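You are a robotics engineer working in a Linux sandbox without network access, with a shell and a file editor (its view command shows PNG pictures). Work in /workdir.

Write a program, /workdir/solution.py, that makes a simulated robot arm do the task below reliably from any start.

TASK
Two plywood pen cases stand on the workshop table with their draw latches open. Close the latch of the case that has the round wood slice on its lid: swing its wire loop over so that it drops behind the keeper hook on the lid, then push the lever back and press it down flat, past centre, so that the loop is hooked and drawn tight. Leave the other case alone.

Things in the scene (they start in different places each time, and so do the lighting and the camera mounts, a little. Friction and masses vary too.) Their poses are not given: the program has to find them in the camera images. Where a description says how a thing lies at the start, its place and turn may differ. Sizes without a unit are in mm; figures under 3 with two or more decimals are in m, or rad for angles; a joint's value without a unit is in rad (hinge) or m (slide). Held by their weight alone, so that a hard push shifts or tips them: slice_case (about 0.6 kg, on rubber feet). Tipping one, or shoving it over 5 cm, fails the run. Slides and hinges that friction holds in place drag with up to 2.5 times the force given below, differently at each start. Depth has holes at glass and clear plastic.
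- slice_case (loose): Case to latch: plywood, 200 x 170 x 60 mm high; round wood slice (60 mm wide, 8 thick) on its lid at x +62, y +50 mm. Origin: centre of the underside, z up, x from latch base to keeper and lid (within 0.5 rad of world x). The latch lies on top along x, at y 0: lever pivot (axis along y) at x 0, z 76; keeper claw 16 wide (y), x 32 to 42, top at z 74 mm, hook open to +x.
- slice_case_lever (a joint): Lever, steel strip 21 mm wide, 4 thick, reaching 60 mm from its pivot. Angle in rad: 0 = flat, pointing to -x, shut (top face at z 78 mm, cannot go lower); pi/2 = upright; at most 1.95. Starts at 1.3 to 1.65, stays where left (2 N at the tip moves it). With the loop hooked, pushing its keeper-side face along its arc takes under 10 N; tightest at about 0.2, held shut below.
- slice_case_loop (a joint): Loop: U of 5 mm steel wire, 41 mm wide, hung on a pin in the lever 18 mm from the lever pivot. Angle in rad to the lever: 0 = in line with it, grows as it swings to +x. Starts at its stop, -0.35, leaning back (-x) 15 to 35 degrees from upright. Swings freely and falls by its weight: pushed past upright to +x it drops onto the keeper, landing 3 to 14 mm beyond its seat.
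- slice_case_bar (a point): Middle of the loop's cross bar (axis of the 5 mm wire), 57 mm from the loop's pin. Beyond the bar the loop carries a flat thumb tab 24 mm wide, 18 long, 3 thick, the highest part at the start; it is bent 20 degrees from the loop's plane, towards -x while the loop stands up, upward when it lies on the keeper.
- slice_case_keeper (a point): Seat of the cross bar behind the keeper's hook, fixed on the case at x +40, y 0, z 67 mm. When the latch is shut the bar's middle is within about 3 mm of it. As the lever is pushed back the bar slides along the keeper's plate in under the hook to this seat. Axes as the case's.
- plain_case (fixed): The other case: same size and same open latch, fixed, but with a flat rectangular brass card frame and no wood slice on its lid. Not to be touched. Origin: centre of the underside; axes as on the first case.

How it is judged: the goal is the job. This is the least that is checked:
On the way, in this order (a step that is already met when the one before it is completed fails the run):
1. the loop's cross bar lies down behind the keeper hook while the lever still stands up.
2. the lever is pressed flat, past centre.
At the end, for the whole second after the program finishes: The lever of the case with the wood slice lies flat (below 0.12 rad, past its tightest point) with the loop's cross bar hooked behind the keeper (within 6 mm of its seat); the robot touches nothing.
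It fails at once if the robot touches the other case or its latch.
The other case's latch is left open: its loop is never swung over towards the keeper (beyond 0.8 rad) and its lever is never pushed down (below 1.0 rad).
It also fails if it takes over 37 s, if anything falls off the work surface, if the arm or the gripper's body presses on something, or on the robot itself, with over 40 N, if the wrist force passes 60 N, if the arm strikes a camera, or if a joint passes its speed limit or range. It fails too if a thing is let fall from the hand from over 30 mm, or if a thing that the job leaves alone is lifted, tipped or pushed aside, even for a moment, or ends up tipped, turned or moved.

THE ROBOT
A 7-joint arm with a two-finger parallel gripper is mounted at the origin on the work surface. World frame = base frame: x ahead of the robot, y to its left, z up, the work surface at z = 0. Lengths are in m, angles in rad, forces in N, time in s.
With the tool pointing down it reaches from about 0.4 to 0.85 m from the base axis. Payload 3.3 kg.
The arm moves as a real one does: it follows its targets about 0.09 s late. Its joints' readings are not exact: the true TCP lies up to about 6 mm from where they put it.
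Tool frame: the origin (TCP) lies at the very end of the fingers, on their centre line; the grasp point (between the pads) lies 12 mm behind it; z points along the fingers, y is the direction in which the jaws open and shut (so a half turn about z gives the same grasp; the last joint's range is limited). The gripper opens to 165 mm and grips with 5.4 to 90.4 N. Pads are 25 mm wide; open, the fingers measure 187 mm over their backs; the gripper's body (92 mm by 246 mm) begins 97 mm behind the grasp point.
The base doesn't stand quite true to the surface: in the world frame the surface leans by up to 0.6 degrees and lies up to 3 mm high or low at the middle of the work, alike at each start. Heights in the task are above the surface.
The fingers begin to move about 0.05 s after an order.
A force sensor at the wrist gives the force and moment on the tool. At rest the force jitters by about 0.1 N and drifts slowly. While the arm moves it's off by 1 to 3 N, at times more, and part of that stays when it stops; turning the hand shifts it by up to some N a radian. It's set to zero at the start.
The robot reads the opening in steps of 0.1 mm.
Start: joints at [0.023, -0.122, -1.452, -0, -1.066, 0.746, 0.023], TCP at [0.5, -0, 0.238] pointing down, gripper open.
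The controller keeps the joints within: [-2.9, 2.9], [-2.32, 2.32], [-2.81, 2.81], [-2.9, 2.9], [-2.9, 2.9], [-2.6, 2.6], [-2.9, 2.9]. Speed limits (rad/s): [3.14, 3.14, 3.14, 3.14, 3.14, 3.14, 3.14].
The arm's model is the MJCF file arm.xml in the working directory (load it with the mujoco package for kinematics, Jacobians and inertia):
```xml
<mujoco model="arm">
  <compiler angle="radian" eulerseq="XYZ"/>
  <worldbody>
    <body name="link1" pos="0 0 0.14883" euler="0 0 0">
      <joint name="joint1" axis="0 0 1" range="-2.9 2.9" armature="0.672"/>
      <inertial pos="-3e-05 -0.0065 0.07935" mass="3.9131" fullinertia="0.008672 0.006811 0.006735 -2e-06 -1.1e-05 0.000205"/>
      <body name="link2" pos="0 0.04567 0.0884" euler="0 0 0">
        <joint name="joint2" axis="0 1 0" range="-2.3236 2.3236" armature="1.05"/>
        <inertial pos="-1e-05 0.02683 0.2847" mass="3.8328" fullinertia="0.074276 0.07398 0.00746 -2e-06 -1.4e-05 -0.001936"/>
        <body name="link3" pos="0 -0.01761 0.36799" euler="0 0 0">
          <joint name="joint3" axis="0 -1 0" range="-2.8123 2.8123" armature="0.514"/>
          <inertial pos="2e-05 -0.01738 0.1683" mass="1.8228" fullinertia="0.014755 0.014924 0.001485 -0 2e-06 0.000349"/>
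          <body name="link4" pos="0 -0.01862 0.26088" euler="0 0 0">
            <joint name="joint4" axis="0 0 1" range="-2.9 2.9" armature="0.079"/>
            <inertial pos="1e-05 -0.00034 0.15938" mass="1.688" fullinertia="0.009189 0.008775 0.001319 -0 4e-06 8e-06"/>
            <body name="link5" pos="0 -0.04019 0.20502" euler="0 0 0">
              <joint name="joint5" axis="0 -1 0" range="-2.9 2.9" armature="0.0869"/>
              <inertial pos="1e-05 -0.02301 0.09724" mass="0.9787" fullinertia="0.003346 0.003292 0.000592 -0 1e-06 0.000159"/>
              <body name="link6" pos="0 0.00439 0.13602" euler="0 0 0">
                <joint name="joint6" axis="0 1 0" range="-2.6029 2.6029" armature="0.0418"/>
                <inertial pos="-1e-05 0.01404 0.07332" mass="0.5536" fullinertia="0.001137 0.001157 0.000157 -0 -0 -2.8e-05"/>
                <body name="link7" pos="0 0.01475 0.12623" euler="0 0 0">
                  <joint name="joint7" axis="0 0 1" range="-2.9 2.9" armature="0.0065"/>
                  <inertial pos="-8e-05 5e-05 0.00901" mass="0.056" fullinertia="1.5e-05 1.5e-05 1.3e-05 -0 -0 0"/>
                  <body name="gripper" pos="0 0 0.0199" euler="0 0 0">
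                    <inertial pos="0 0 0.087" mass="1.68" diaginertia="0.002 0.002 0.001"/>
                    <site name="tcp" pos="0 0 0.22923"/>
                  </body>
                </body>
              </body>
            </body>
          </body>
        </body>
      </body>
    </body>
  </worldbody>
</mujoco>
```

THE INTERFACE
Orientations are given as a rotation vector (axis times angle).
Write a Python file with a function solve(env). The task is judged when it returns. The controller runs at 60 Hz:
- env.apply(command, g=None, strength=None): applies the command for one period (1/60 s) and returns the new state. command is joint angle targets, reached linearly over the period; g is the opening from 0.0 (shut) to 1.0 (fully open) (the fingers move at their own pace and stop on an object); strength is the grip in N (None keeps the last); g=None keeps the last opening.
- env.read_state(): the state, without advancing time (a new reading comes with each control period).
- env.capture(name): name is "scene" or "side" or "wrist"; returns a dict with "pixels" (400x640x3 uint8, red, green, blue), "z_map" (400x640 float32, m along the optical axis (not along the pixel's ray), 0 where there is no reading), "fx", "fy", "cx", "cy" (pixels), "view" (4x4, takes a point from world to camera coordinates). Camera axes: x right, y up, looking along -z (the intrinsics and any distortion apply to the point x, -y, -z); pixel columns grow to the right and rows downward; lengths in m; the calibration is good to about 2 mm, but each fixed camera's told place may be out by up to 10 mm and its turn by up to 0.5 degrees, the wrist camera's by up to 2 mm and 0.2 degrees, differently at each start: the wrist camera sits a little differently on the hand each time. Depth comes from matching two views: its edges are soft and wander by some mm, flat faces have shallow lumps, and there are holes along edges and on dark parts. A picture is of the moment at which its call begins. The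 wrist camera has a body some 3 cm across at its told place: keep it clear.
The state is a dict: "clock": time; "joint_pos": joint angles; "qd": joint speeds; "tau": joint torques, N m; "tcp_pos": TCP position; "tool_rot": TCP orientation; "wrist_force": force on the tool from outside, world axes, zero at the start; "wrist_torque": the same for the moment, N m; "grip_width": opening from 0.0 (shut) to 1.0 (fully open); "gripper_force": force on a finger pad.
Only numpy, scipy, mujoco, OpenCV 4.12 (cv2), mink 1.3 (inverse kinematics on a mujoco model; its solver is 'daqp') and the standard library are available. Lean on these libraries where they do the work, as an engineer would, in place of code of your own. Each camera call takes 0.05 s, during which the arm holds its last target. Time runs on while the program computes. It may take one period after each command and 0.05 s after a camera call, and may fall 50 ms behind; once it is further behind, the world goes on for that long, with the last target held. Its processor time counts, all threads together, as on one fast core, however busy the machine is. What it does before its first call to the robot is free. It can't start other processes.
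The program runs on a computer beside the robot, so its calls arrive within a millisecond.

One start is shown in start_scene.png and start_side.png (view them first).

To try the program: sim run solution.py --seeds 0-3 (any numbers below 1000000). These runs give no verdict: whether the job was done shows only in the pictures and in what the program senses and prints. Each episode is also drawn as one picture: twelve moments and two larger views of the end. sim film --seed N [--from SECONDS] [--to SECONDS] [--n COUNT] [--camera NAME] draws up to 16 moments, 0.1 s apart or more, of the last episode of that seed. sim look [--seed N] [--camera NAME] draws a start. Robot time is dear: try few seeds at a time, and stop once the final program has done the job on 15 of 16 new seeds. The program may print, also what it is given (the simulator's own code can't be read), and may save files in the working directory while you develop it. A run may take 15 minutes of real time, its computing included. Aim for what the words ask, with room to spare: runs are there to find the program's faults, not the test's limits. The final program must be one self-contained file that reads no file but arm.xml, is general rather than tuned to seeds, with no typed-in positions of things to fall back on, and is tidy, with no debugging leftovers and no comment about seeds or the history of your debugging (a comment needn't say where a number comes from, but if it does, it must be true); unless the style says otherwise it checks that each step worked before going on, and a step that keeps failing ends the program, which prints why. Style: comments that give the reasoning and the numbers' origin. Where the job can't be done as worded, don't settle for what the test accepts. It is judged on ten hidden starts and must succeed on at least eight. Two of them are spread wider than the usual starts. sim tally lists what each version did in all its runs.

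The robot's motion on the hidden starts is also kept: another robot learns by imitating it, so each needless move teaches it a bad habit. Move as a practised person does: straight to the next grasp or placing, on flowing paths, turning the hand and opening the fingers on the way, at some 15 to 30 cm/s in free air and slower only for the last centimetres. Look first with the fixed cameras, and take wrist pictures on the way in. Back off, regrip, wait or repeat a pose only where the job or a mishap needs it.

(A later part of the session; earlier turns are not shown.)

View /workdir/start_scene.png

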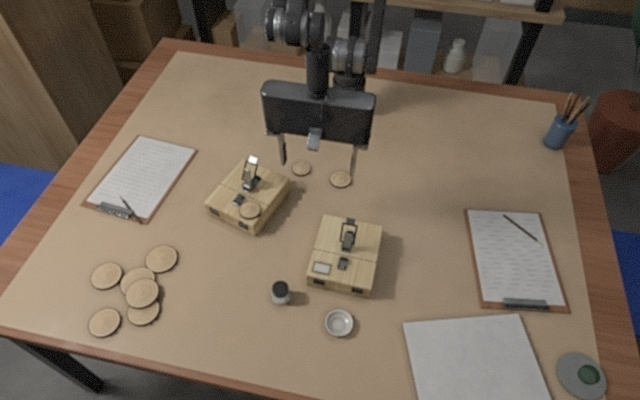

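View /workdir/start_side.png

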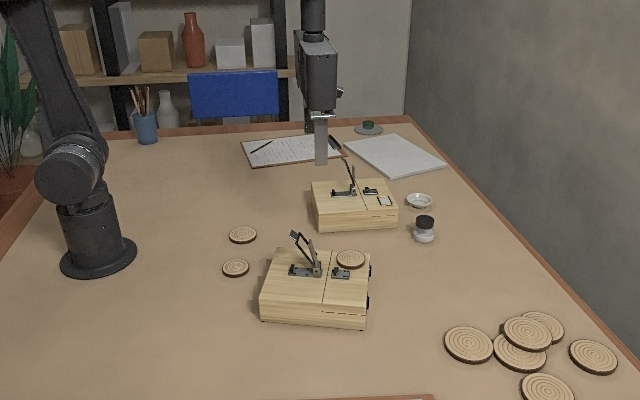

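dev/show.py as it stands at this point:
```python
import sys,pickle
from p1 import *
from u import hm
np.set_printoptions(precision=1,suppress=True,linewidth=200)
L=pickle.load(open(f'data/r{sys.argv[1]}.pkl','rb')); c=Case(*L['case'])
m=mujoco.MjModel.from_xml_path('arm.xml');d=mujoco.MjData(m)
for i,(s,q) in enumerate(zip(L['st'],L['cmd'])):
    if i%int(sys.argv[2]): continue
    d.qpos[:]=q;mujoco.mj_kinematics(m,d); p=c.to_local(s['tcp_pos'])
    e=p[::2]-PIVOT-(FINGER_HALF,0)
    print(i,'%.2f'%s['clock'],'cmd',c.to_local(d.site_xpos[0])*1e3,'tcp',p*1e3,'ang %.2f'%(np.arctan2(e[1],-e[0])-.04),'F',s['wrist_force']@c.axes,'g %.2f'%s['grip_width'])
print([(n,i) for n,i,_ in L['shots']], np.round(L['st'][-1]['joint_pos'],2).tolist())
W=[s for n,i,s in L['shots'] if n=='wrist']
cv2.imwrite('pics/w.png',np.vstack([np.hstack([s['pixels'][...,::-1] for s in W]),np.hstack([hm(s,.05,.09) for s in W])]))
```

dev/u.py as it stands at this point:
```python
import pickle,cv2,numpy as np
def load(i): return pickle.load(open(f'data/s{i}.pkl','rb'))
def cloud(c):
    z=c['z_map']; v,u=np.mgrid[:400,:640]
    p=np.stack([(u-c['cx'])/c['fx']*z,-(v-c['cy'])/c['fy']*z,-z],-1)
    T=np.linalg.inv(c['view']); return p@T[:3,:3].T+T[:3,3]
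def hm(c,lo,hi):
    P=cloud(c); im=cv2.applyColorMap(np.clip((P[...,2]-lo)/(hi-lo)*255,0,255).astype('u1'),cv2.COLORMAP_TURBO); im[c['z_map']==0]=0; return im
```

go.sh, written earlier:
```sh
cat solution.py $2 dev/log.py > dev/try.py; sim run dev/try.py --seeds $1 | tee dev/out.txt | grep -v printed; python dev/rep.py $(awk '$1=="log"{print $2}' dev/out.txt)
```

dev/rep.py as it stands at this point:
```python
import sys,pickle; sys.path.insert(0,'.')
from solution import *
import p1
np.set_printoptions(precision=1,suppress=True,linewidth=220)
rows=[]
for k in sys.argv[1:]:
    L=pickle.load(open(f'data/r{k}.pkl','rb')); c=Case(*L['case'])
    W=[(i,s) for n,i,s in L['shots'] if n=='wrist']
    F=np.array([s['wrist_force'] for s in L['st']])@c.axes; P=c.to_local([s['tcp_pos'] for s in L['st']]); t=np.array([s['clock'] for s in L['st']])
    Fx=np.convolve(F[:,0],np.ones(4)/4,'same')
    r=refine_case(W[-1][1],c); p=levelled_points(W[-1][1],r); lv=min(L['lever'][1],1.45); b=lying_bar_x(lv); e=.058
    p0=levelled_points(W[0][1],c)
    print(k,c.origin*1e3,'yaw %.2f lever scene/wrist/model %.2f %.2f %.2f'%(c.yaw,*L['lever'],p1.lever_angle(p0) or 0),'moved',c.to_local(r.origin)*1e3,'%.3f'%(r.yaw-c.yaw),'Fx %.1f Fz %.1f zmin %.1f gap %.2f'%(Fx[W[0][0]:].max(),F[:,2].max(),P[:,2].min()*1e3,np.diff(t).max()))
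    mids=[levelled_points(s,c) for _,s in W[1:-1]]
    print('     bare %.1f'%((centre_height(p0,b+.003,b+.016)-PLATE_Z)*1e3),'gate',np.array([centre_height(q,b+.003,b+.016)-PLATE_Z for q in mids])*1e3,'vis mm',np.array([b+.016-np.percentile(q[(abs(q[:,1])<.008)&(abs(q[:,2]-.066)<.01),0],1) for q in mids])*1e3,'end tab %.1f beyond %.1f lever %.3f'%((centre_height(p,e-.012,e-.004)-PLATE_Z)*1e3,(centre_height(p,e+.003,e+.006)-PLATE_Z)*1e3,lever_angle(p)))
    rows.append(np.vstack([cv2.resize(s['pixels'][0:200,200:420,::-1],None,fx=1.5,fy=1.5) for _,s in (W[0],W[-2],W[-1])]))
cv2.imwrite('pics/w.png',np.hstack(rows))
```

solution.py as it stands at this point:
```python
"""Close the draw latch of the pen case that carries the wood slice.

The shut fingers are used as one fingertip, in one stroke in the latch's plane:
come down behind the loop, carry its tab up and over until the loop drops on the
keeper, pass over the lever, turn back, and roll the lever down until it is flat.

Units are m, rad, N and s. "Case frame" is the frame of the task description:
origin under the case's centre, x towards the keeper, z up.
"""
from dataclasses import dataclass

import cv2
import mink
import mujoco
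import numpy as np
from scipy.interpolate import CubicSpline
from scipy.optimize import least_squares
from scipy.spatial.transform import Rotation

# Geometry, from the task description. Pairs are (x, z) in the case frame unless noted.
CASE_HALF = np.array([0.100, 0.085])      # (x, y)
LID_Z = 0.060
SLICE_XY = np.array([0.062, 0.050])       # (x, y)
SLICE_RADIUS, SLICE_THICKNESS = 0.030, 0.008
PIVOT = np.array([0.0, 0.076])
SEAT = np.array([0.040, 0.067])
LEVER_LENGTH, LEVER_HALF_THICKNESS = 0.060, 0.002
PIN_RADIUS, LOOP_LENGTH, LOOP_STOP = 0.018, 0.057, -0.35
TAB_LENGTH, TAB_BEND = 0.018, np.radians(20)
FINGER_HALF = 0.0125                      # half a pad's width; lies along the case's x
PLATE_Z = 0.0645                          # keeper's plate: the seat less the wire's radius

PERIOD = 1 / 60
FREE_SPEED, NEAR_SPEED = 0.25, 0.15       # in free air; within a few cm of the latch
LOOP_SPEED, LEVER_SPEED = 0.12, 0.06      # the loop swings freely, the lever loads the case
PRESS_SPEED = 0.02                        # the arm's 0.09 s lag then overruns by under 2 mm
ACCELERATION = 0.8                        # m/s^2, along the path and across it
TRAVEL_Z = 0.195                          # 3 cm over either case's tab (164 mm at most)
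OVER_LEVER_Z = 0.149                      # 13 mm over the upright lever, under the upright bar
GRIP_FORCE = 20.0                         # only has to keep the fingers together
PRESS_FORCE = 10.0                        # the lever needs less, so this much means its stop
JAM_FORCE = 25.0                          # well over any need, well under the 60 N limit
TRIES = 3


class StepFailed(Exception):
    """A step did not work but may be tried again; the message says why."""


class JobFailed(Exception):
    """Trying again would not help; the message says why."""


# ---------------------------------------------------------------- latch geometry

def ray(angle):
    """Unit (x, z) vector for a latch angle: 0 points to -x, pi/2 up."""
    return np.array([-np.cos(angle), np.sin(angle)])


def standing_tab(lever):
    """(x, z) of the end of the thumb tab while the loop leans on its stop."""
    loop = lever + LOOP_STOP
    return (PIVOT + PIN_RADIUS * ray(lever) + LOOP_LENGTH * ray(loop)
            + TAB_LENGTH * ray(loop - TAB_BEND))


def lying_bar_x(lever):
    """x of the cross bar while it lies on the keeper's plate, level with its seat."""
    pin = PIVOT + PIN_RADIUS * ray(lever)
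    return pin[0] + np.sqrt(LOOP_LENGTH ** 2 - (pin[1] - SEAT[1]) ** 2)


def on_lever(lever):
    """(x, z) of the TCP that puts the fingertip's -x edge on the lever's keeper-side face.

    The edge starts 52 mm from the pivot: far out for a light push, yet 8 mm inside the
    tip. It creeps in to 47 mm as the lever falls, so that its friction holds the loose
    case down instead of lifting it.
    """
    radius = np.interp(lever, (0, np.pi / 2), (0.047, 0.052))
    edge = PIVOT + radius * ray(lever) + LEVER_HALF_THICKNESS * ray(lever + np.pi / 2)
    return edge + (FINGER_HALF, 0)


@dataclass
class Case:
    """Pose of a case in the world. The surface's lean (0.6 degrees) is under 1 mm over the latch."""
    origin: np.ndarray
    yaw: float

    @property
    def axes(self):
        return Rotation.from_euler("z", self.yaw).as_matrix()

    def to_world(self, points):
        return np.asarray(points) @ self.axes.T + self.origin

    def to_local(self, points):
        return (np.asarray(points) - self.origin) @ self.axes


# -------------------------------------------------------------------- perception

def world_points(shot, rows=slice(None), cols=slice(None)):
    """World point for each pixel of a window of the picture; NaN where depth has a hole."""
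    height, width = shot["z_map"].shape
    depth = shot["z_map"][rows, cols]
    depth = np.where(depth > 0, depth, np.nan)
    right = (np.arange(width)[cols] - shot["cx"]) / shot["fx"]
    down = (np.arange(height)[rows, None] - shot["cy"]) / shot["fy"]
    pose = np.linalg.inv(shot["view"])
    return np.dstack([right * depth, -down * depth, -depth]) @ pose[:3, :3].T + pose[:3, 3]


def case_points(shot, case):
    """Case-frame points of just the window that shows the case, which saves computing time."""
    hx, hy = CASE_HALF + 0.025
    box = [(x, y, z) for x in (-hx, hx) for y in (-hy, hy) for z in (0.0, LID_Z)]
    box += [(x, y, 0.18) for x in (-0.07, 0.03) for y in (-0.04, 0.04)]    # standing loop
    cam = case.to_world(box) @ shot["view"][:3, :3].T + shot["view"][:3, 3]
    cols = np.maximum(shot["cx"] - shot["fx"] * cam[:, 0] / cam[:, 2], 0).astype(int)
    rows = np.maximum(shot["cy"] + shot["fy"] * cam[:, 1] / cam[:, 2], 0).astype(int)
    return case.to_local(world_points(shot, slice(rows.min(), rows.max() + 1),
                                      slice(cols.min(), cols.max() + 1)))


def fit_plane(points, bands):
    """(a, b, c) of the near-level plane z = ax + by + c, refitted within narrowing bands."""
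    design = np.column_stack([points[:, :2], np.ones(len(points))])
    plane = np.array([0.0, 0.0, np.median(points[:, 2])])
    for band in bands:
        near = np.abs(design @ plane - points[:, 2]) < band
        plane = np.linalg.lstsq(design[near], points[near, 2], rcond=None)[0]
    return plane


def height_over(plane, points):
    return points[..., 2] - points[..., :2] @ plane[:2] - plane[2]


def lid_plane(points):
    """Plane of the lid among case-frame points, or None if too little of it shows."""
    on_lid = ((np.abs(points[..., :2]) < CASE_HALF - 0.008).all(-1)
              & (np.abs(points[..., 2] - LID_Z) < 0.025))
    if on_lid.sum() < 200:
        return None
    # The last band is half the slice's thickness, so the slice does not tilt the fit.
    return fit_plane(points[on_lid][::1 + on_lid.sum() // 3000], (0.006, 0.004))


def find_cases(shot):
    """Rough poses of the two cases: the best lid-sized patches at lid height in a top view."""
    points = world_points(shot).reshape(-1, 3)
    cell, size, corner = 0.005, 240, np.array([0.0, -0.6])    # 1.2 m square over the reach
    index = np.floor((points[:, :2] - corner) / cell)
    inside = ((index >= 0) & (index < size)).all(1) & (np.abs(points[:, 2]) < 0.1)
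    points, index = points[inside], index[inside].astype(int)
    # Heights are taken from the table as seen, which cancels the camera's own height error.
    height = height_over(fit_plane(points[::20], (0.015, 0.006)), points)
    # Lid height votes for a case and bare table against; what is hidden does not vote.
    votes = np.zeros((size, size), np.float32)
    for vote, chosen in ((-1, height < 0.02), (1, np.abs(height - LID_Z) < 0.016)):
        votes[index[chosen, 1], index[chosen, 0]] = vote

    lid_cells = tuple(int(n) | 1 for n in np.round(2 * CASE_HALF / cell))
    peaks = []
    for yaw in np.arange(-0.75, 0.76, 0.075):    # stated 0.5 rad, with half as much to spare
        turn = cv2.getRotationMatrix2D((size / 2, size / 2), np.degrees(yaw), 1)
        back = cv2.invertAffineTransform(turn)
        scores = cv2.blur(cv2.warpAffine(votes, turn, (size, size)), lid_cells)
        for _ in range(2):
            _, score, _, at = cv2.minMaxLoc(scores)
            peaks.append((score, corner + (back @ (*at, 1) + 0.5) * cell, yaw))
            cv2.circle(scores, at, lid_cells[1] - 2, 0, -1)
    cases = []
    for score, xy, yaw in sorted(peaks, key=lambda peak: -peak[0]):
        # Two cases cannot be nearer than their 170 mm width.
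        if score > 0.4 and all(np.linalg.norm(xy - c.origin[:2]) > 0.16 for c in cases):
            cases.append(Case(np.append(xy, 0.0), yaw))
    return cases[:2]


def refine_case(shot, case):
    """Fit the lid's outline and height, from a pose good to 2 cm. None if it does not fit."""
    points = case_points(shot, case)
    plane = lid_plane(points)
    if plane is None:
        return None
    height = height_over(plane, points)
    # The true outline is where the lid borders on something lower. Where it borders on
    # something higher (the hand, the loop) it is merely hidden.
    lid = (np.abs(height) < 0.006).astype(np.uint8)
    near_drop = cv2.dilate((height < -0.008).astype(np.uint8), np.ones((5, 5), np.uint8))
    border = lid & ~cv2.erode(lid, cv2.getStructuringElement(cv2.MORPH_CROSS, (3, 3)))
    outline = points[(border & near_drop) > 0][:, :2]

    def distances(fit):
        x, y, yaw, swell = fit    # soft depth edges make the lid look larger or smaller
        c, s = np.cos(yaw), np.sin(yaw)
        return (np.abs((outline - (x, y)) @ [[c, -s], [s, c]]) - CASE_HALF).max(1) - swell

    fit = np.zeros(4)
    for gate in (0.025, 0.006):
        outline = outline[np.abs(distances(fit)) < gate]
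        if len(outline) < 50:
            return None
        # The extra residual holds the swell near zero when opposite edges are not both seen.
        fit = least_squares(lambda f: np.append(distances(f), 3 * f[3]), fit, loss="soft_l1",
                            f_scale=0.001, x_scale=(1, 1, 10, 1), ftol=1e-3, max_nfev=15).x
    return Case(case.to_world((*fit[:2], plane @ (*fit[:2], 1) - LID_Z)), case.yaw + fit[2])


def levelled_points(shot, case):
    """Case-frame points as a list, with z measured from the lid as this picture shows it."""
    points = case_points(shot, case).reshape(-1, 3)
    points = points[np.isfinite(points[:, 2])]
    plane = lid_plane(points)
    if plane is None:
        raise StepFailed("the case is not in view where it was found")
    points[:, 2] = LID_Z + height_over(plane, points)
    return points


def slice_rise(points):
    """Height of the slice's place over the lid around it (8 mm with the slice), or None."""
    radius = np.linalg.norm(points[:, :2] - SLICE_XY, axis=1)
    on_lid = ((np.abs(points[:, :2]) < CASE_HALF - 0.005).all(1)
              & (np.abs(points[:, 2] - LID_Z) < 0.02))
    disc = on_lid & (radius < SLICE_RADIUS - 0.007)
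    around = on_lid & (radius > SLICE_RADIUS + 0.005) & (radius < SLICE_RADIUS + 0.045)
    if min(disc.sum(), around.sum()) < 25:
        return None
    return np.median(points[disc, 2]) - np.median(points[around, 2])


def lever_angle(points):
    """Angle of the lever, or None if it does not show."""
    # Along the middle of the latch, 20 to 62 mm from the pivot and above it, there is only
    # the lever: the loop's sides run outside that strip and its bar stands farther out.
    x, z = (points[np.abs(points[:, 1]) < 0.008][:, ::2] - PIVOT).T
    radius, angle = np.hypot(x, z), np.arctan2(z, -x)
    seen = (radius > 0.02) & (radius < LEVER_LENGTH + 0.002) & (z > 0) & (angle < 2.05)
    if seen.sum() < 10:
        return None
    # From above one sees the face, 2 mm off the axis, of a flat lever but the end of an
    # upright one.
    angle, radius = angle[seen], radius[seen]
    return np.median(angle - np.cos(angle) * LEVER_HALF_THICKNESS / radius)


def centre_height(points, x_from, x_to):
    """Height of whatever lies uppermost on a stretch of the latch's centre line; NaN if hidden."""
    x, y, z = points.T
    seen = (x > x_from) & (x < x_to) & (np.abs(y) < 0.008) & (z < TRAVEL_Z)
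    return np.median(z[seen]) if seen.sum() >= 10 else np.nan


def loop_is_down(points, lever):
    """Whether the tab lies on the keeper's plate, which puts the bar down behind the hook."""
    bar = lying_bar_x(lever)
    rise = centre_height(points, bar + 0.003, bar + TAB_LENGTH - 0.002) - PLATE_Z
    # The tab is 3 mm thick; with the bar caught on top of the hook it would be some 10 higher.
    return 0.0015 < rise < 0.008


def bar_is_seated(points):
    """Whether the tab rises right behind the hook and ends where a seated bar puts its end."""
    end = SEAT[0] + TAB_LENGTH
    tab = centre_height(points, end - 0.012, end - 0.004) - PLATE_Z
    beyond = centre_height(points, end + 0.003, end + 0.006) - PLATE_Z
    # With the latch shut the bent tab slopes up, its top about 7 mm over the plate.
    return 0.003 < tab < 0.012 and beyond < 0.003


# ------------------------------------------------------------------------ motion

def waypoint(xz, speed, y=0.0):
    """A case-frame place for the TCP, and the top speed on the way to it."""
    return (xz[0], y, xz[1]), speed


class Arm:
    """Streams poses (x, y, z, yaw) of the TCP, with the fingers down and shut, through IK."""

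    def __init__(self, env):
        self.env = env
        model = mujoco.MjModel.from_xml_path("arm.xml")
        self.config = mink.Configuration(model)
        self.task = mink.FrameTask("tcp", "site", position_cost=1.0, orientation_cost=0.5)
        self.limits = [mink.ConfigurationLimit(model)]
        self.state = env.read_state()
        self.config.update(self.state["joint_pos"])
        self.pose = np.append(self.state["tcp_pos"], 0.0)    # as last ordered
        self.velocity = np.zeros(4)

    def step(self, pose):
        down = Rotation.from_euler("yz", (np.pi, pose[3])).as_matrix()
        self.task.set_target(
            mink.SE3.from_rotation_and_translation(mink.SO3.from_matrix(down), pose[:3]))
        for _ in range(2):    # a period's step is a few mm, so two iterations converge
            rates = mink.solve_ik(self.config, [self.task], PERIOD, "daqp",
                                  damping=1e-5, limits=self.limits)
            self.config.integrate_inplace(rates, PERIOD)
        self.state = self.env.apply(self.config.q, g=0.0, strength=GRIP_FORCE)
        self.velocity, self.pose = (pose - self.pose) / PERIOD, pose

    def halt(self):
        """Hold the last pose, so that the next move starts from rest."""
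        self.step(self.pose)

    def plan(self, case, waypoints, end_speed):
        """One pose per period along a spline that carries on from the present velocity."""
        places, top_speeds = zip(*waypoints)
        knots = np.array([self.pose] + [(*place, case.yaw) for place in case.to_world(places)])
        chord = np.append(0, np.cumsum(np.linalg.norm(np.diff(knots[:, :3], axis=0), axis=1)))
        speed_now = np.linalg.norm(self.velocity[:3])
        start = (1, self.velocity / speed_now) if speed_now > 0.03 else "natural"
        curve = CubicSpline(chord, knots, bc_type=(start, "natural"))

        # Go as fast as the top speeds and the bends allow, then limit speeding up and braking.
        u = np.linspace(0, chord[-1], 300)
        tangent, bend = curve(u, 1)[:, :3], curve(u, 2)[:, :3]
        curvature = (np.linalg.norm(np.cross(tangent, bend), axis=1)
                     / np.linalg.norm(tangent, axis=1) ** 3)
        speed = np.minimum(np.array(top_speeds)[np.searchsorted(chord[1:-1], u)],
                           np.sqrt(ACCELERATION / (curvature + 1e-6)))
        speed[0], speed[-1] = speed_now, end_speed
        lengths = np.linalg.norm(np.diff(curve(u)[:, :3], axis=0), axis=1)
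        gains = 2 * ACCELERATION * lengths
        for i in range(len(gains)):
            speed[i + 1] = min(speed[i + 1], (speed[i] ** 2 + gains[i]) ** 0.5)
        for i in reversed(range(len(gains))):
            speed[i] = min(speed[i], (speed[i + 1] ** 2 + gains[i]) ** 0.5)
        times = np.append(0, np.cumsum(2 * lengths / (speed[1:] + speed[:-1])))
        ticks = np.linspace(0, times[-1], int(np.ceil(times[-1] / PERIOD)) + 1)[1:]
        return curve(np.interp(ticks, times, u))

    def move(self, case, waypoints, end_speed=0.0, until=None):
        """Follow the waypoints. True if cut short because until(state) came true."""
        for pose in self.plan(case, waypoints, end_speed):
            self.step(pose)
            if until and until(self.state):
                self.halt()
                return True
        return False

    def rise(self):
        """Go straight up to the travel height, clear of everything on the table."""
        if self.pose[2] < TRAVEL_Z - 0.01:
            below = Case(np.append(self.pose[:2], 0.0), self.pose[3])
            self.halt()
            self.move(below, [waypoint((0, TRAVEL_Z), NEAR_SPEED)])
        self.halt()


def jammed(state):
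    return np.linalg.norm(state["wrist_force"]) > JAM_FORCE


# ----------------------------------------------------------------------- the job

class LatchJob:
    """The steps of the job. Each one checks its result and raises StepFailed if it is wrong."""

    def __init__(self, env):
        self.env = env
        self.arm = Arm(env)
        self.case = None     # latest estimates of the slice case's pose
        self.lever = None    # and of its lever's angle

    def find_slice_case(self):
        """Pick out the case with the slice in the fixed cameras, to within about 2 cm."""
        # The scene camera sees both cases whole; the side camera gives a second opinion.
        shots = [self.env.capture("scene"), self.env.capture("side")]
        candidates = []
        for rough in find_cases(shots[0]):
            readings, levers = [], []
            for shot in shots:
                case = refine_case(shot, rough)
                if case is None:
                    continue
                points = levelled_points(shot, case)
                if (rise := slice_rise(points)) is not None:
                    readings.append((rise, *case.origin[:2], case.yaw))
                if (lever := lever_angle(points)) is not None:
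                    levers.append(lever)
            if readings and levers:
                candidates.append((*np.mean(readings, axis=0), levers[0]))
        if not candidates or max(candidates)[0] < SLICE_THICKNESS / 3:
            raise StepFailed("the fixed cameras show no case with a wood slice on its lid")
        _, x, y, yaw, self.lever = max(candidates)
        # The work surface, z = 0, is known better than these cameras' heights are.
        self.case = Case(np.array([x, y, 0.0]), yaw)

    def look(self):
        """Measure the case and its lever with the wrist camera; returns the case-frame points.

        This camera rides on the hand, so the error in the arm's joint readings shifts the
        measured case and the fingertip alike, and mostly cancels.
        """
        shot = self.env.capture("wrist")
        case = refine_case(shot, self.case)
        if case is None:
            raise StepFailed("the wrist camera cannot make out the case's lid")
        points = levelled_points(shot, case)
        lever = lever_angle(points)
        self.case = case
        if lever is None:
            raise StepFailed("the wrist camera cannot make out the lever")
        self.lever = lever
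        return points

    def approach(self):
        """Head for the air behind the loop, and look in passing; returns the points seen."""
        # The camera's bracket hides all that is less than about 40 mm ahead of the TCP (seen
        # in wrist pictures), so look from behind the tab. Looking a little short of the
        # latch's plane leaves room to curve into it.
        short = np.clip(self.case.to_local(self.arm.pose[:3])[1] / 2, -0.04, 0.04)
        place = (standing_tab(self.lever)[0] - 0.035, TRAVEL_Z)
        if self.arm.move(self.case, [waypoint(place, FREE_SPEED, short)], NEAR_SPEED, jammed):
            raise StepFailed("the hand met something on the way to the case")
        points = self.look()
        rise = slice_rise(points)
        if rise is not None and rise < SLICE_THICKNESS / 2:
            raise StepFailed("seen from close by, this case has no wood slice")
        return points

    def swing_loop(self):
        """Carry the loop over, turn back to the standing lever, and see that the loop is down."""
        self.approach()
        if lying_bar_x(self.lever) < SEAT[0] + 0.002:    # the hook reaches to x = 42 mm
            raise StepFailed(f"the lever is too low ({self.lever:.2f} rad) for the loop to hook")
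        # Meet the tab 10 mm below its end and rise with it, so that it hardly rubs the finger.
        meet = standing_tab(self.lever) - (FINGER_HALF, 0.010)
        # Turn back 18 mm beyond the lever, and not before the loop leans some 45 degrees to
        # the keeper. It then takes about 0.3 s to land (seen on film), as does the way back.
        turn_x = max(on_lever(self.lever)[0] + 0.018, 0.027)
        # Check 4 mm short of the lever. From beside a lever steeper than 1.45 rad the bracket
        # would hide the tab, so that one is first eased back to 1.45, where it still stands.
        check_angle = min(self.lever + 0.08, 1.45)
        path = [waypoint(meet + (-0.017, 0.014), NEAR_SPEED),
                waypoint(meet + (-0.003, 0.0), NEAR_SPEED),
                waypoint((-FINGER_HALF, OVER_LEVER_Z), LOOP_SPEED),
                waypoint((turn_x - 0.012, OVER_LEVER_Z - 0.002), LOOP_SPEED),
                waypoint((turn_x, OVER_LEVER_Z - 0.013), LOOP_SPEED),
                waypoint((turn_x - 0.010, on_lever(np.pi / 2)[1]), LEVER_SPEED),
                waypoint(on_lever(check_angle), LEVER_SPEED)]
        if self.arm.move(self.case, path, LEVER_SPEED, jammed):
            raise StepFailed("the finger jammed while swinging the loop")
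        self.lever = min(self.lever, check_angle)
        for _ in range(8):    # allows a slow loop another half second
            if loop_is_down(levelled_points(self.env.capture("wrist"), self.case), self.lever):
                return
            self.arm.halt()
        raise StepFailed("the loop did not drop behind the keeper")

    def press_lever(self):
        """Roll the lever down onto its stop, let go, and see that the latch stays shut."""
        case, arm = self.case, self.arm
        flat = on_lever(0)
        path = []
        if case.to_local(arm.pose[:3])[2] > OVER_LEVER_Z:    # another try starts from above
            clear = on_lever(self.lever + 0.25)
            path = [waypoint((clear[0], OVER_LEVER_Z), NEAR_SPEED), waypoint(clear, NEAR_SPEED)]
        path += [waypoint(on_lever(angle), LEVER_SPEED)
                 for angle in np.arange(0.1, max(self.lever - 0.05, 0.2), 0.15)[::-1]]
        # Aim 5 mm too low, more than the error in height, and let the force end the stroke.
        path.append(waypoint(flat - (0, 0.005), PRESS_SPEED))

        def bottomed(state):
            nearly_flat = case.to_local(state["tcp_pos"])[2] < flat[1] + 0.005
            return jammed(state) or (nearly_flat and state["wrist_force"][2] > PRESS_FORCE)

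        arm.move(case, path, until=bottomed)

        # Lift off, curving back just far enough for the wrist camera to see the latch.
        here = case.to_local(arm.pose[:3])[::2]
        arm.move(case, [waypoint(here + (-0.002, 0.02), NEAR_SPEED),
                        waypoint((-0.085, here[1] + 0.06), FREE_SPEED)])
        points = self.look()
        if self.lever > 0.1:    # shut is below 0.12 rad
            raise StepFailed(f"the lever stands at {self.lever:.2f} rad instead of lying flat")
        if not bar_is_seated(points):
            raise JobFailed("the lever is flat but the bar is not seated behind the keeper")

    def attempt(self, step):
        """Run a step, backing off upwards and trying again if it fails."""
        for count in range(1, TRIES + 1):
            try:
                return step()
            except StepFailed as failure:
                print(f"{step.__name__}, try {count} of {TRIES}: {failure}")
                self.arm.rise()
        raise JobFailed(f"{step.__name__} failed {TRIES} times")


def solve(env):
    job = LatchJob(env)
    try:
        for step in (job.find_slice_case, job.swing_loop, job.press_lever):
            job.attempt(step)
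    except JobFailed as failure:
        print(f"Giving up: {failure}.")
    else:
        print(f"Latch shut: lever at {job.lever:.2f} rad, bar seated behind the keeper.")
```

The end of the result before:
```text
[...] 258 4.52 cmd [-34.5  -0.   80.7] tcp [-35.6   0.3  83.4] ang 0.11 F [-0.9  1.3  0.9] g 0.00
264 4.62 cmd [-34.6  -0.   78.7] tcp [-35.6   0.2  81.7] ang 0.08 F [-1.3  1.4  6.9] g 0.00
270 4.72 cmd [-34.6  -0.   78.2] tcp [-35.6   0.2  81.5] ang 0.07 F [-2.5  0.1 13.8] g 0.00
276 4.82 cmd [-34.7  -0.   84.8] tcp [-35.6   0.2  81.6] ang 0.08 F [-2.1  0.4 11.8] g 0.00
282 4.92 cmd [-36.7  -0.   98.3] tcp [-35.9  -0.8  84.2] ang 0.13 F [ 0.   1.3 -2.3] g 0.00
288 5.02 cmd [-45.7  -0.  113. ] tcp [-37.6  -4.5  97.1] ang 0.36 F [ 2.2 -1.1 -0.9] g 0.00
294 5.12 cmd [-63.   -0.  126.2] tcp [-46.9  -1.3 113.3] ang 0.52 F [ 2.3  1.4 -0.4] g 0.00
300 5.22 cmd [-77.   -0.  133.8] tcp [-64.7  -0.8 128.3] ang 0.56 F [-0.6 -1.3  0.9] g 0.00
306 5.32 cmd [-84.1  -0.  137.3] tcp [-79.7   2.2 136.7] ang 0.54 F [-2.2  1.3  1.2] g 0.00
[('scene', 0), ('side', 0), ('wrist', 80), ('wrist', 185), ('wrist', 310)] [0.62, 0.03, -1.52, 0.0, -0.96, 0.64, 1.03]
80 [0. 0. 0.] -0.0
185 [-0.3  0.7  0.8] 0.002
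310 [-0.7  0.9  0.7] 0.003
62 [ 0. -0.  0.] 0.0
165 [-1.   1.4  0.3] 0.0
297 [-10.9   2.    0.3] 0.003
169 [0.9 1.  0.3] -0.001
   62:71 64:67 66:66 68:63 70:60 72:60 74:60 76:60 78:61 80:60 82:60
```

```bash
cd /workdir; python - <<'E'
s=open('solution.py').read()
def R(a,b):
    global s
    assert s.count(a)==1,a
    s=s.replace(a,b)
a=s.index('def on_lever'); b=s.index('@dataclass')
s=s[:a]+'''def on_lever(start, travel):
    """(x, z) of the TCP when its finger has pushed the lever `travel` down from angle `start`.

    The fingertip's -x edge meets the lever 53 mm from the pivot: far out for a light push,
    yet 7 mm inside the tip. From there it slides inwards, so that its friction holds the
    loose case down. That matters most at first, while the push is level and could shove the
    case, so 5 of the 9 mm are spent there. Negative travel gives the way in through the air.
    """
    radius = np.interp(travel, (-0.15, 0.25, 1.5), (0.056, 0.048, 0.044))
    angle = start - travel
    edge = PIVOT + radius * ray(angle) + LEVER_HALF_THICKNESS * ray(angle + np.pi / 2)
    return edge + (FINGER_HALF, 0)


'''+s[b:]
R('''        self.case = None     # latest estimates of the slice case's pose
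        self.lever = None    # and of its lever's angle
''','''        self.case = None     # pose of the slice case, as last seen
        self.lever = None    # angle of its lever, as last seen
        self.travel = 0.0    # how far the finger has since been sent along the lever's arc
''')
R("on_lever(self.lever)[0] + 0.018, 0.027)","on_lever(self.lever, 0)[0] + 0.018, 0.027)")
R('''        # Check 4 mm short of the lever. From beside a lever steeper than 1.45 rad the bracket
        # would hide the tab, so that one is first eased back to 1.45, where it still stands.
        check_angle = min(self.lever + 0.08, 1.45)
''','''        # Check 3 mm short of the lever. Beside a lever steeper than 1.4 rad the bracket would
        # hide the tab, so that one may be eased back to 1.4, still within its starting range.
        self.travel = max(-0.06, self.lever - 1.4)
''')
R('''waypoint((turn_x, OVER_LEVER_Z - 0.013), LOOP_SPEED),
                waypoint((turn_x - 0.010, on_lever(np.pi / 2)[1]), LEVER_SPEED),
                waypoint(on_lever(check_angle), LEVER_SPEED)]''','''waypoint((turn_x, OVER_LEVER_Z - 0.011), LOOP_SPEED),
                waypoint(on_lever(self.lever, -0.17), LEVER_SPEED),
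                waypoint(on_lever(self.lever, self.travel), LEVER_SPEED)]''')
R("        self.lever = min(self.lever, check_angle)\n","        lever = self.lever - max(self.travel, 0)\n")
R('self.case), self.lever):','self.case), lever):')
a=s.index('        flat = on_lever(0)'); b=s.index('        def bottomed')
s=s[:a]+'''        flat = on_lever(self.lever, self.lever)
        path = []
        if self.travel is None:    # not coming from the loop: get over to the lever first
            self.travel = -0.25
            clear = on_lever(self.lever, self.travel)
            path = [waypoint((clear[0], OVER_LEVER_Z), NEAR_SPEED), waypoint(clear, NEAR_SPEED)]
        # Points on the arc every 0.15 rad, down to 0.1 rad, where the slow press begins.
        for angle in np.arange(0.1, self.lever - self.travel - 0.05, 0.15)[::-1]:
            path.append(waypoint(on_lever(self.lever, self.lever - angle), LEVER_SPEED))
        # Aim too low, and let the force end the stroke.
        path.append(waypoint(flat - (0, HEIGHT_MARGIN), PRESS_SPEED))

'''+s[b:]
R("< flat[1] + 0.005","< flat[1] + HEIGHT_MARGIN")
R("self.travel = 0.0    # how far the finger has since been sent along the lever's arc","self.travel = None   # how far along the lever's arc the finger has been sent since")
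R("        self.case = case\n        if lever is None","        self.case = case\n        if lever is None")
R('''        shot = self.env.capture("wrist")
        case = refine''','''        shot = self.env.capture("wrist")
        self.travel = None
        case = refine''')
R("PRESS_FORCE = 10.0                        # the lever needs less, so this much means its stop","PRESS_FORCE = 12.0                        # the lever needs under 10, so this means its stop\nHEIGHT_MARGIN = 0.008                     # twice the largest error seen in the stop's height")
R('''    # The tab is 3 mm thick; with the bar caught on top of the hook it would be some 10 higher.
    return 0.0015 < rise < 0.008''','''    # In wrist pictures the bare plate reads about -0.5 mm and the lying tab 2.5 mm. With the
    # bar caught on top of the hook the tab would be some 10 mm higher.
    return 0.001 < rise < 0.008''')
open('solution.py','w').write(s)
E
sed -i "s/L\['lever'\]\[1\],1.45/L['lever'][1],1.4/" dev/rep.py; sh dev/go.sh 0-2;  python dev/show.py d711 3 | awk '$1>120 && $1<210'
```

```text
seed 0: ran (6.48 s)
  peaks (forces smoothed over 0.04 s; joint_speed as a share of its limit): {'wrist_N': 15.93, 'joint_speed': 0.34}
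    Latch shut: lever at -0.00 rad, bar seated behind the keeper.
    log d711
seed 1: ran (6.62 s)
  peaks (forces smoothed over 0.04 s; joint_speed as a share of its limit): {'wrist_N': 16.23, 'joint_speed': 0.33}
    Latch shut: lever at -0.00 rad, bar seated behind the keeper.
    log 884b
seed 2: ran (6.38 s)
  peaks (forces smoothed over 0.04 s; joint_speed as a share of its limit): {'wrist_N': 16.9, 'joint_speed': 0.3}
    Latch shut: lever at -0.01 rad, bar seated behind the keeper.
    log 36d
seed 0 drawn, picture: /workdir/pics/film_24_0.png
seed 1 drawn, picture: /workdir/pics/film_24_1.png
seed 2 drawn, picture: /workdir/pics/film_24_2.png
3 run
d711 [592.1 206.1  -0.4] yaw -0.48 lever scene/wrist/model 1.55 1.61 1.64 moved [-0.1  0.7  0.2] 0.003 Fx 4.7 Fz 15.3 zmin 77.5 gap 0.07
     bare -0.5 gate [2.7] vis mm [10.] end tab 7.7 beyond -0.4 lever -0.005
884b [ 426.1 -154.9    0.1] yaw 0.45 lever scene/wrist/model 1.22 1.35 1.34 moved [ 0.3  0.3 -0.1] 0.002 Fx 3.3 Fz 16.3 zmin 78.7 gap 0.07
     bare -0.3 gate [2.6] vis mm [13.4] end tab 7.6 beyond -0.5 lever -0.004
36d [606.8 205.2  -1.7] yaw -0.41 lever scene/wrist/model 1.45 1.53 1.54 moved [-0.2  0.8  0.4] 0.000 Fx 3.9 Fz 16.0 zmin 78.8 gap 0.07
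     bare -0.4 gate [2.6] vis mm [13.7] end tab 7.7 beyond -0.3 lever -0.006
123 2.22 cmd [ 20.6   0.  147.6] tcp [ 12.4  -0.4 150.1] ang 1.53 F [ 0.2 -0.5  0.5] g 0.00
126 2.27 cmd [ 26.2  -0.  145.5] tcp [ 18.4  -0.7 148.9] ang 1.61 F [0.4 0.3 0.8] g 0.00
129 2.32 cmd [ 31.2  -0.  142.7] tcp [ 24.4  -1.  147.1] ang 1.70 F [0.2 0.6 1.2] g 0.00
132 2.37 cmd [ 33.9  -0.  139.9] tcp [ 29.8  -1.2 144.6] ang 1.78 F [ 1.1 -0.5  0.1] g 0.00
135 2.42 cmd [ 34.2   0.  137.4] tcp [ 34.2  -0.4 141.6] ang 1.85 F [ 1.7 -0.3 -0. ] g 0.00
138 2.47 cmd [ 32.6   0.  135. ] tcp [ 35.8  -0.3 139. ] ang 1.89 F [ 1.5 -0.3 -1.2] g 0.00
141 2.52 cmd [ 30.3   0.  133.1] tcp [ 35.7  -0.1 137.4] ang 1.89 F [ 1.1 -0.3  1.1] g 0.00
144 2.57 cmd [ 27.8   0.  131.5] tcp [ 34.5   0.  135. ] ang 1.89 F [1.9 0.2 0.2] g 0.00
147 2.62 cmd [ 25.2  -0.  130.1] tcp [ 31.8  -0.1 132.4] ang 1.86 F [ 1.1  0.  -0.6] g 0.00
150 2.67 cmd [ 22.5  -0.  128.8] tcp [ 28.8  -0.3 130.5] ang 1.82 F [ 0.9  0.2 -0.4] g 0.00
153 2.72 cmd [ 19.7  -0.  127.8] tcp [ 25.4  -0.5 129.1] ang 1.77 F [ 0.7  0.8 -0.8] g 0.00
156 2.77 cmd [ 16.8  -0.  126.8] tcp [ 22.   -0.8 127.9] ang 1.71 F [ 0.6  0.5 -0.7] g 0.00
159 2.82 cmd [ 14.   -0.  126.1] tcp [ 19.1  -0.6 127. ] ang 1.66 F [ 0.8  0.2 -0.2] g 0.00
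162 2.87 cmd [ 11.   -0.  125.4] tcp [ 16.8  -0.1 126.4] ang 1.62 F [ 2.3 -1.5  1.5] g 0.00
165 2.92 cmd [  8.1  -0.  124.9] tcp [ 16.3   0.1 126.3] ang 1.61 F [ 5.4 -0.9  2. ] g 0.00
168 3.02 cmd [  5.2   0.  124.3] tcp [ 10.7   0.2 126. ] ang 1.50 F [ 2.9 -1.5  3.2] g 0.00
171 3.07 cmd [  2.5   0.  123. ] tcp [  8.9   0.2 125.8] ang 1.46 F [ 4.1 -0.5  3.5] g 0.00
174 3.12 cmd [ -0.3  -0.  121.8] tcp [  6.7   0.3 125.1] ang 1.41 F [ 4.3 -0.5  3.6] g 0.00
177 3.17 cmd [ -3.1  -0.  120.8] tcp [  3.6   0.4 123.9] ang 1.35 F [ 3.5 -0.5  3.6] g 0.00
180 3.22 cmd [ -5.8   0.  119.7] tcp [  0.2   0.5 122.6] ang 1.27 F [ 3.3 -0.7  4.4] g 0.00
183 3.27 cmd [ -8.5   0.  118.2] tcp [ -3.4   0.5 121.2] ang 1.19 F [ 3.  -0.6  4.9] g 0.00
186 3.32 cmd [-11.    0.  116.6] tcp [ -7.    0.5 119.8] ang 1.11 F [ 3.  -1.6  4.6] g 0.00
189 3.37 cmd [-13.4  -0.  114.8] tcp [-10.6   0.5 118. ] ang 1.03 F [ 1.7 -1.1  4.3] g 0.00
192 3.42 cmd [-15.7  -0.  112.9] tcp [-13.4   0.4 116.2] ang 0.96 F [ 1.2 -0.7  4.8] g 0.00
195 3.47 cmd [-17.9   0.  110.9] tcp [-16.    0.4 114.3] ang 0.89 F [ 1.1 -0.1  4.9] g 0.00
198 3.52 cmd [-20.    0.  108.7] tcp [-18.4   0.3 112.3] ang 0.83 F [0.9 0.5 4.5] g 0.00
201 3.57 cmd [-21.9  -0.  106.4] tcp [-20.7   0.3 110.2] ang 0.76 F [ 0.9 -0.1  4.8] g 0.00
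204 3.62 cmd [-23.6  -0.  104. ] tcp [-23.    0.2 107.9] ang 0.69 F [ 0.3 -0.2  4.4] g 0.00
207 3.67 cmd [-25.2  -0.  101.4] tcp [-25.1   0.3 105.4] ang 0.62 F [ 0.2 -0.6  4.9] g 0.00
```

```bash
cd /workdir; cat > dev/fault.py <<'E'

_mv=Arm.move; _seen=set()
def _move(s,case,w,end_speed=0.0,until=None):
    if len(w)==7 and until is jammed and 1 not in _seen:
        _seen.add(1); w=[((p[0],p[1],0.185 if i<4 else p[2]),v) for i,(p,v) in enumerate(w)]
    elif until not in (None,jammed) and 2 not in _seen:
        _seen.add(2); w=w[:-4]
    return _mv(s,case,w,end_speed,until)
Arm.move=_move
E
sh dev/go.sh 7 dev/fault.py 2>&1 | head -9; cp $(ls -t pics/film*.png|head -1) pics/last.png; sed -n '/^class LatchJob/,$p' solution.py; awk 'length>100' solution.py
```

View /workdir/pics/last.png

```text
seed 7: ran (12.07 s)
  peaks (forces smoothed over 0.04 s; joint_speed as a share of its limit): {'wrist_N': 15.23, 'joint_speed': 0.19}
    swing_loop, try 1 of 3: the loop did not drop behind the keeper
    press_lever, try 1 of 3: the lever stands at 0.54 rad instead of lying flat
    Latch shut: lever at -0.00 rad, bar seated behind the keeper.
    log 2649
seed 7 drawn, picture: /workdir/pics/film_25_7.png
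1 run
2649 [ 549.3 -156.4   -0.2] yaw -0.28 lever scene/wrist/model 1.40 1.47 1.48 moved [-0.3  0.7 -0.4] 0.002 Fx 2.6 Fz 15.2 zmin 78.9 gap 0.07
class LatchJob:
    """The steps of the job. Each one checks its result and raises StepFailed if it is wrong."""

    def __init__(self, env):
        self.env = env
        self.arm = Arm(env)
        self.case = None     # pose of the slice case, as last seen
        self.lever = None    # angle of its lever, as last seen
        self.travel = None   # how far along the lever's arc the finger has been sent since

    def find_slice_case(self):
        """Pick out the case with the slice in the fixed cameras, to within about 2 cm."""
        # The scene camera sees both cases whole; the side camera gives a second opinion.
        shots = [self.env.capture("scene"), self.env.capture("side")]
        candidates = []
        for rough in find_cases(shots[0]):
            readings, levers = [], []
            for shot in shots:
                case = refine_case(shot, rough)
                if case is None:
                    continue
                points = levelled_points(shot, case)
                if (rise := slice_rise(points)) is not None:
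                    readings.append((rise, *case.origin[:2], case.yaw))
                if (lever := lever_angle(points)) is not None:
                    levers.append(lever)
            if readings and levers:
                candidates.append((*np.mean(readings, axis=0), levers[0]))
        if not candidates or max(candidates)[0] < SLICE_THICKNESS / 3:
            raise StepFailed("the fixed cameras show no case with a wood slice on its lid")
        _, x, y, yaw, self.lever = max(candidates)
        # The work surface, z = 0, is known better than these cameras' heights are.
        self.case = Case(np.array([x, y, 0.0]), yaw)

    def look(self):
        """Measure the case and its lever with the wrist camera; returns the case-frame points.

        This camera rides on the hand, so the error in the arm's joint readings shifts the
        measured case and the fingertip alike, and mostly cancels.
        """
        shot = self.env.capture("wrist")
        self.travel = None
        case = refine_case(shot, self.case)
        if case is None:
            raise StepFailed("the wrist camera cannot make out the case's lid")
        points = levelled_points(shot, case)
        lever = lever_angle(points)
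        self.case = case
        if lever is None:
            raise StepFailed("the wrist camera cannot make out the lever")
        self.lever = lever
        return points

    def approach(self):
        """Head for the air behind the loop, and look in passing; returns the points seen."""
        # The camera's bracket hides all that is less than about 40 mm ahead of the TCP (seen
        # in wrist pictures), so look from behind the tab. Looking a little short of the
        # latch's plane leaves room to curve into it.
        short = np.clip(self.case.to_local(self.arm.pose[:3])[1] / 2, -0.04, 0.04)
        place = (standing_tab(self.lever)[0] - 0.035, TRAVEL_Z)
        if self.arm.move(self.case, [waypoint(place, FREE_SPEED, short)], NEAR_SPEED, jammed):
            raise StepFailed("the hand met something on the way to the case")
        points = self.look()
        rise = slice_rise(points)
        if rise is not None and rise < SLICE_THICKNESS / 2:
            raise StepFailed("seen from close by, this case has no wood slice")
        return points

    def swing_loop(self):
        """Carry the loop over, turn back to the standing lever, and see that the loop is down."""
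        self.approach()
        if lying_bar_x(self.lever) < SEAT[0] + 0.002:    # the hook reaches to x = 42 mm
            raise StepFailed(f"the lever is too low ({self.lever:.2f} rad) for the loop to hook")
        # Meet the tab 10 mm below its end and rise with it, so that it hardly rubs the finger.
        meet = standing_tab(self.lever) - (FINGER_HALF, 0.010)
        # Turn back 18 mm beyond the lever, and not before the loop leans some 45 degrees to
        # the keeper. It then takes about 0.3 s to land (seen on film), as does the way back.
        turn_x = max(on_lever(self.lever, 0)[0] + 0.018, 0.027)
        # Check 3 mm short of the lever. Beside a lever steeper than 1.4 rad the bracket would
        # hide the tab, so that one may be eased back to 1.4, still within its starting range.
        self.travel = max(-0.06, self.lever - 1.4)
        path = [waypoint(meet + (-0.017, 0.014), NEAR_SPEED),
                waypoint(meet + (-0.003, 0.0), NEAR_SPEED),
                waypoint((-FINGER_HALF, OVER_LEVER_Z), LOOP_SPEED),
                waypoint((turn_x - 0.012, OVER_LEVER_Z - 0.002), LOOP_SPEED),
                waypoint((turn_x, OVER_LEVER_Z - 0.011), LOOP_SPEED),
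                waypoint(on_lever(self.lever, -0.17), LEVER_SPEED),
                waypoint(on_lever(self.lever, self.travel), LEVER_SPEED)]
        if self.arm.move(self.case, path, LEVER_SPEED, jammed):
            raise StepFailed("the finger jammed while swinging the loop")
        lever = self.lever - max(self.travel, 0)
        for _ in range(8):    # allows a slow loop another half second
            if loop_is_down(levelled_points(self.env.capture("wrist"), self.case), lever):
                return
            self.arm.halt()
        raise StepFailed("the loop did not drop behind the keeper")

    def press_lever(self):
        """Roll the lever down onto its stop, let go, and see that the latch stays shut."""
        case, arm = self.case, self.arm
        flat = on_lever(self.lever, self.lever)
        path = []
        if self.travel is None:    # not coming from the loop: get over to the lever first
            self.travel = -0.25
            clear = on_lever(self.lever, self.travel)
            path = [waypoint((clear[0], OVER_LEVER_Z), NEAR_SPEED), waypoint(clear, NEAR_SPEED)]
        # Points on the arc every 0.15 rad, down to 0.1 rad, where the slow press begins.
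        for angle in np.arange(0.1, self.lever - self.travel - 0.05, 0.15)[::-1]:
            path.append(waypoint(on_lever(self.lever, self.lever - angle), LEVER_SPEED))
        # Aim too low, and let the force end the stroke.
        path.append(waypoint(flat - (0, HEIGHT_MARGIN), PRESS_SPEED))

        def bottomed(state):
            nearly_flat = case.to_local(state["tcp_pos"])[2] < flat[1] + HEIGHT_MARGIN
            return jammed(state) or (nearly_flat and state["wrist_force"][2] > PRESS_FORCE)

        arm.move(case, path, until=bottomed)

        # Lift off, curving back just far enough for the wrist camera to see the latch.
        here = case.to_local(arm.pose[:3])[::2]
        arm.move(case, [waypoint(here + (-0.002, 0.02), NEAR_SPEED),
                        waypoint((-0.085, here[1] + 0.06), FREE_SPEED)])
        points = self.look()
        if self.lever > 0.1:    # shut is below 0.12 rad
            raise StepFailed(f"the lever stands at {self.lever:.2f} rad instead of lying flat")
        if not bar_is_seated(points):
            raise JobFailed("the lever is flat but the bar is not seated behind the keeper")

    def attempt(self, step):
        """Run a step, backing off upwards and trying again if it fails."""
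        for count in range(1, TRIES + 1):
            try:
                return step()
            except StepFailed as failure:
                print(f"{step.__name__}, try {count} of {TRIES}: {failure}")
                self.arm.rise()
        raise JobFailed(f"{step.__name__} failed {TRIES} times")


def solve(env):
    job = LatchJob(env)
    try:
        for step in (job.find_slice_case, job.swing_loop, job.press_lever):
            job.attempt(step)
    except JobFailed as failure:
        print(f"Giving up: {failure}.")
    else:
        print(f"Latch shut: lever at {job.lever:.2f} rad, bar seated behind the keeper.")
    """Pose of a case in the world. The surface's lean (0.6 degrees) is under 1 mm over the latch."""
```

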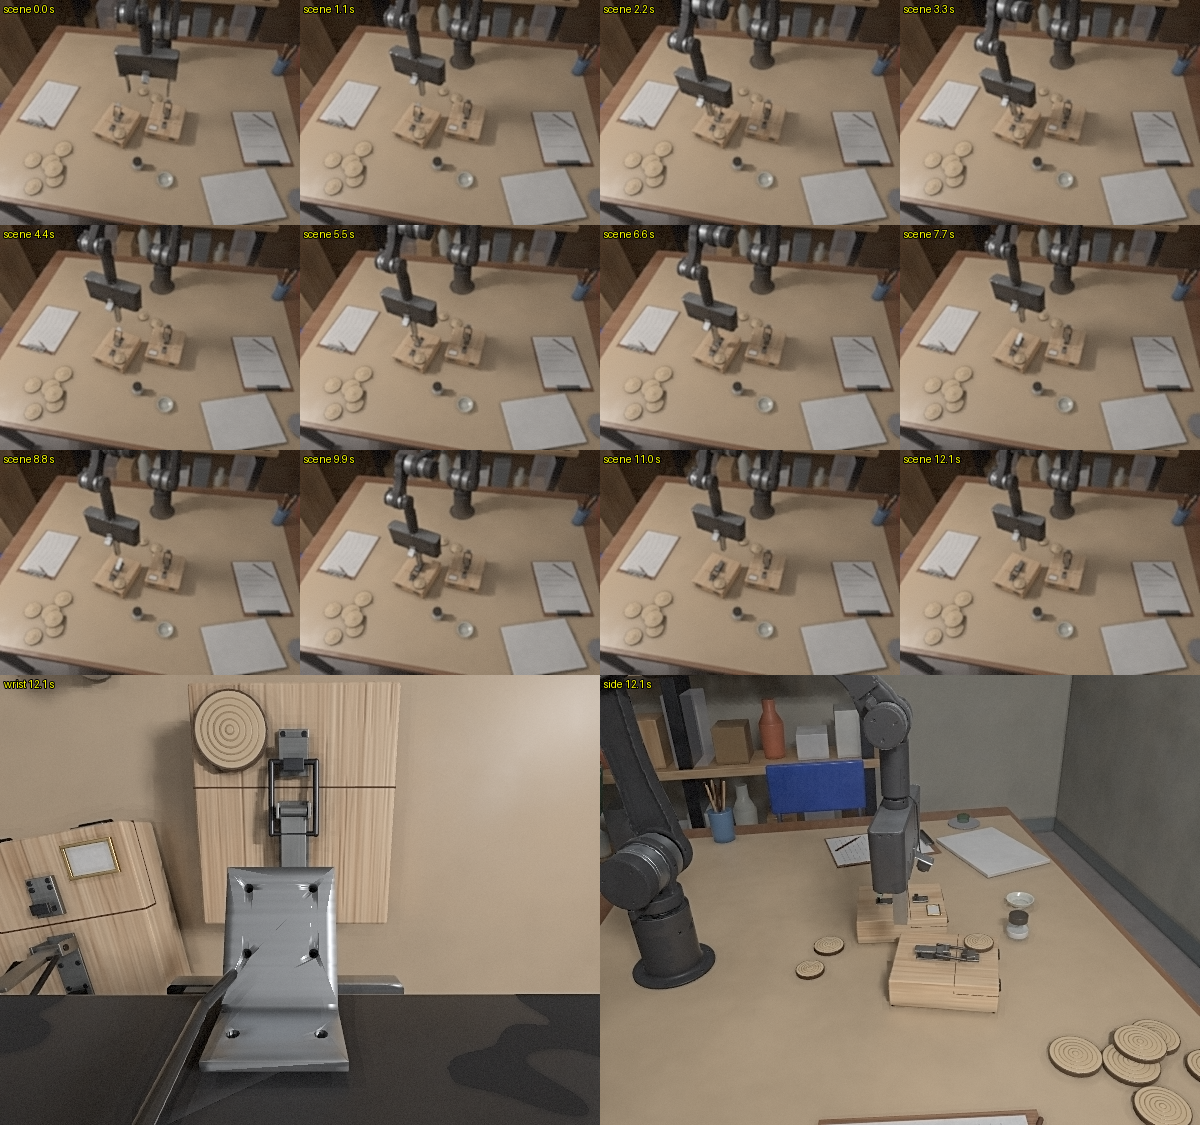

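```bash
cd /workdir; python - <<'E'
s=open('solution.py').read()
def R(a,b):
    global s
    assert s.count(a)==1,a
    s=s.replace(a,b)
R("The surface's lean (0.6 degrees) is under 1 mm over the latch.","The surface's lean, under 1 mm at the latch, is ignored.")
R("and look in passing; returns the points seen.","and measure the case in passing.")
R('''        points = self.look()
        rise = slice_rise(points)
''','''        rise = slice_rise(self.look())
''')
R('''no wood slice")
        return points
''','''no wood slice")
''')
R("TRAVEL_Z = 0.195 ","TURN_RATE = 0.8                           # mean rad/s of the hand; peaks at 1.2, limit 3.14\nTRAVEL_Z = 0.195 ")
R("self.velocity = np.zeros(4)","self.velocity = np.zeros(3)")
R("(pose - self.pose) / PERIOD","(pose - self.pose)[:3] / PERIOD")
R("np.array([self.pose] + [(*place, case.yaw) for place in case.to_world(places)])","np.vstack([self.pose[:3], case.to_world(places)])")
R("np.diff(knots[:, :3], axis=0)","np.diff(knots, axis=0)")
R("np.linalg.norm(self.velocity[:3])","np.linalg.norm(self.velocity)")
R('''bc_type=(start, "natural"))
''','''bc_type=(start, "natural"))
        # A short move with a large turn is slowed down to give the hand time to turn.
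        turn = case.yaw - self.pose[3]
        top_speeds = np.minimum(top_speeds, chord[-1] * TURN_RATE / (abs(turn) + 1e-6))
''')
R("curve(u, 1)[:, :3], curve(u, 2)[:, :3]","curve(u, 1), curve(u, 2)")
R("np.array(top_speeds)[","top_speeds[")
R("curve(u)[:, :3]","curve(u)")
R("        return curve(np.interp(ticks, times, u))","""        yaw = CubicSpline((0, times[-1]), (self.pose[3], case.yaw), bc_type="clamped")
        return np.column_stack([curve(np.interp(ticks, times, u)), yaw(ticks)])""")
R("(seen on film), as does the way back.","(seen on film), no more than the way back.")
open('solution.py','w').write(s)
E
awk 'length>100' solution.py
cat > dev/t3.py <<'E'
import sys; sys.path.insert(0,'.')
import solution as S, numpy as np
from u import load
class Env:
    def __init__(s,d): s.d=d; s.q=[]
    def read_state(s): return s.d['state']
    def capture(s,n): return s.d[n]
    def apply(s,q,**k): s.q.append(q); return s.d['state']
for i in range(12):
    j=S.LatchJob(Env(load(i))); j.find_slice_case(); print(i,j.case.origin.round(3),round(j.case.yaw,2),round(j.lever,2))
S.slice_rise=lambda p:None; S.loop_is_down=lambda*a:True; S.levelled_points=lambda*a:None; S.LatchJob.look=lambda s:None
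d=load(0); out=[]
for x in(.38,.5,.58,.74):
 for y in(-.4,-.1,0.01,.1,.4):
  for yaw in(-.6,.6):
   for lv in(1.25,1.7):
    e=Env(d); j=S.LatchJob(e); j.case=S.Case(np.array([x,y,0]),yaw); j.lever=lv
    err=[]; st=j.arm.step
    def step(p): st(p); err.append(np.linalg.norm(j.arm.config.data.site_xpos[0]-p[:3]))
    j.arm.step=step
    j.swing_loop()
    try:j.press_lever()
    except S.StepFailed:pass
    q=np.array(e.q); out.append((abs(np.diff(q,axis=0)).max()*60,(abs(q)/[2.9,2.32,2.81,2.9,2.9,2.6,2.9]).max(),max(err)))
print('max joint speed, range share, IK error',np.max(out,0))
E
python dev/t3.py
```

```text
0 [0.594 0.209 0.   ] -0.47 1.58
1 [ 0.439 -0.155  0.   ] 0.45 1.23
2 [0.615 0.216 0.   ] -0.4 1.47
3 [ 0.436 -0.153  0.   ] 0.08 1.24
4 [0.535 0.279 0.   ] -0.41 1.35
5 [ 0.434 -0.235  0.   ] -0.21 1.55
6 [0.542 0.19  0.   ] -0.12 1.23
7 [ 0.549 -0.149  0.   ] -0.27 1.38
8 [0.561 0.19  0.   ] 0.29 1.35
9 [ 0.59  -0.156  0.   ] 0.28 1.4
10 [0.537 0.258 0.   ] -0.35 1.55
11 [0.592 0.085 0.   ] -0.46 1.46
max joint speed, range share, IK error [1.37873422e+00 7.28448965e-01 1.29868510e-08]
```

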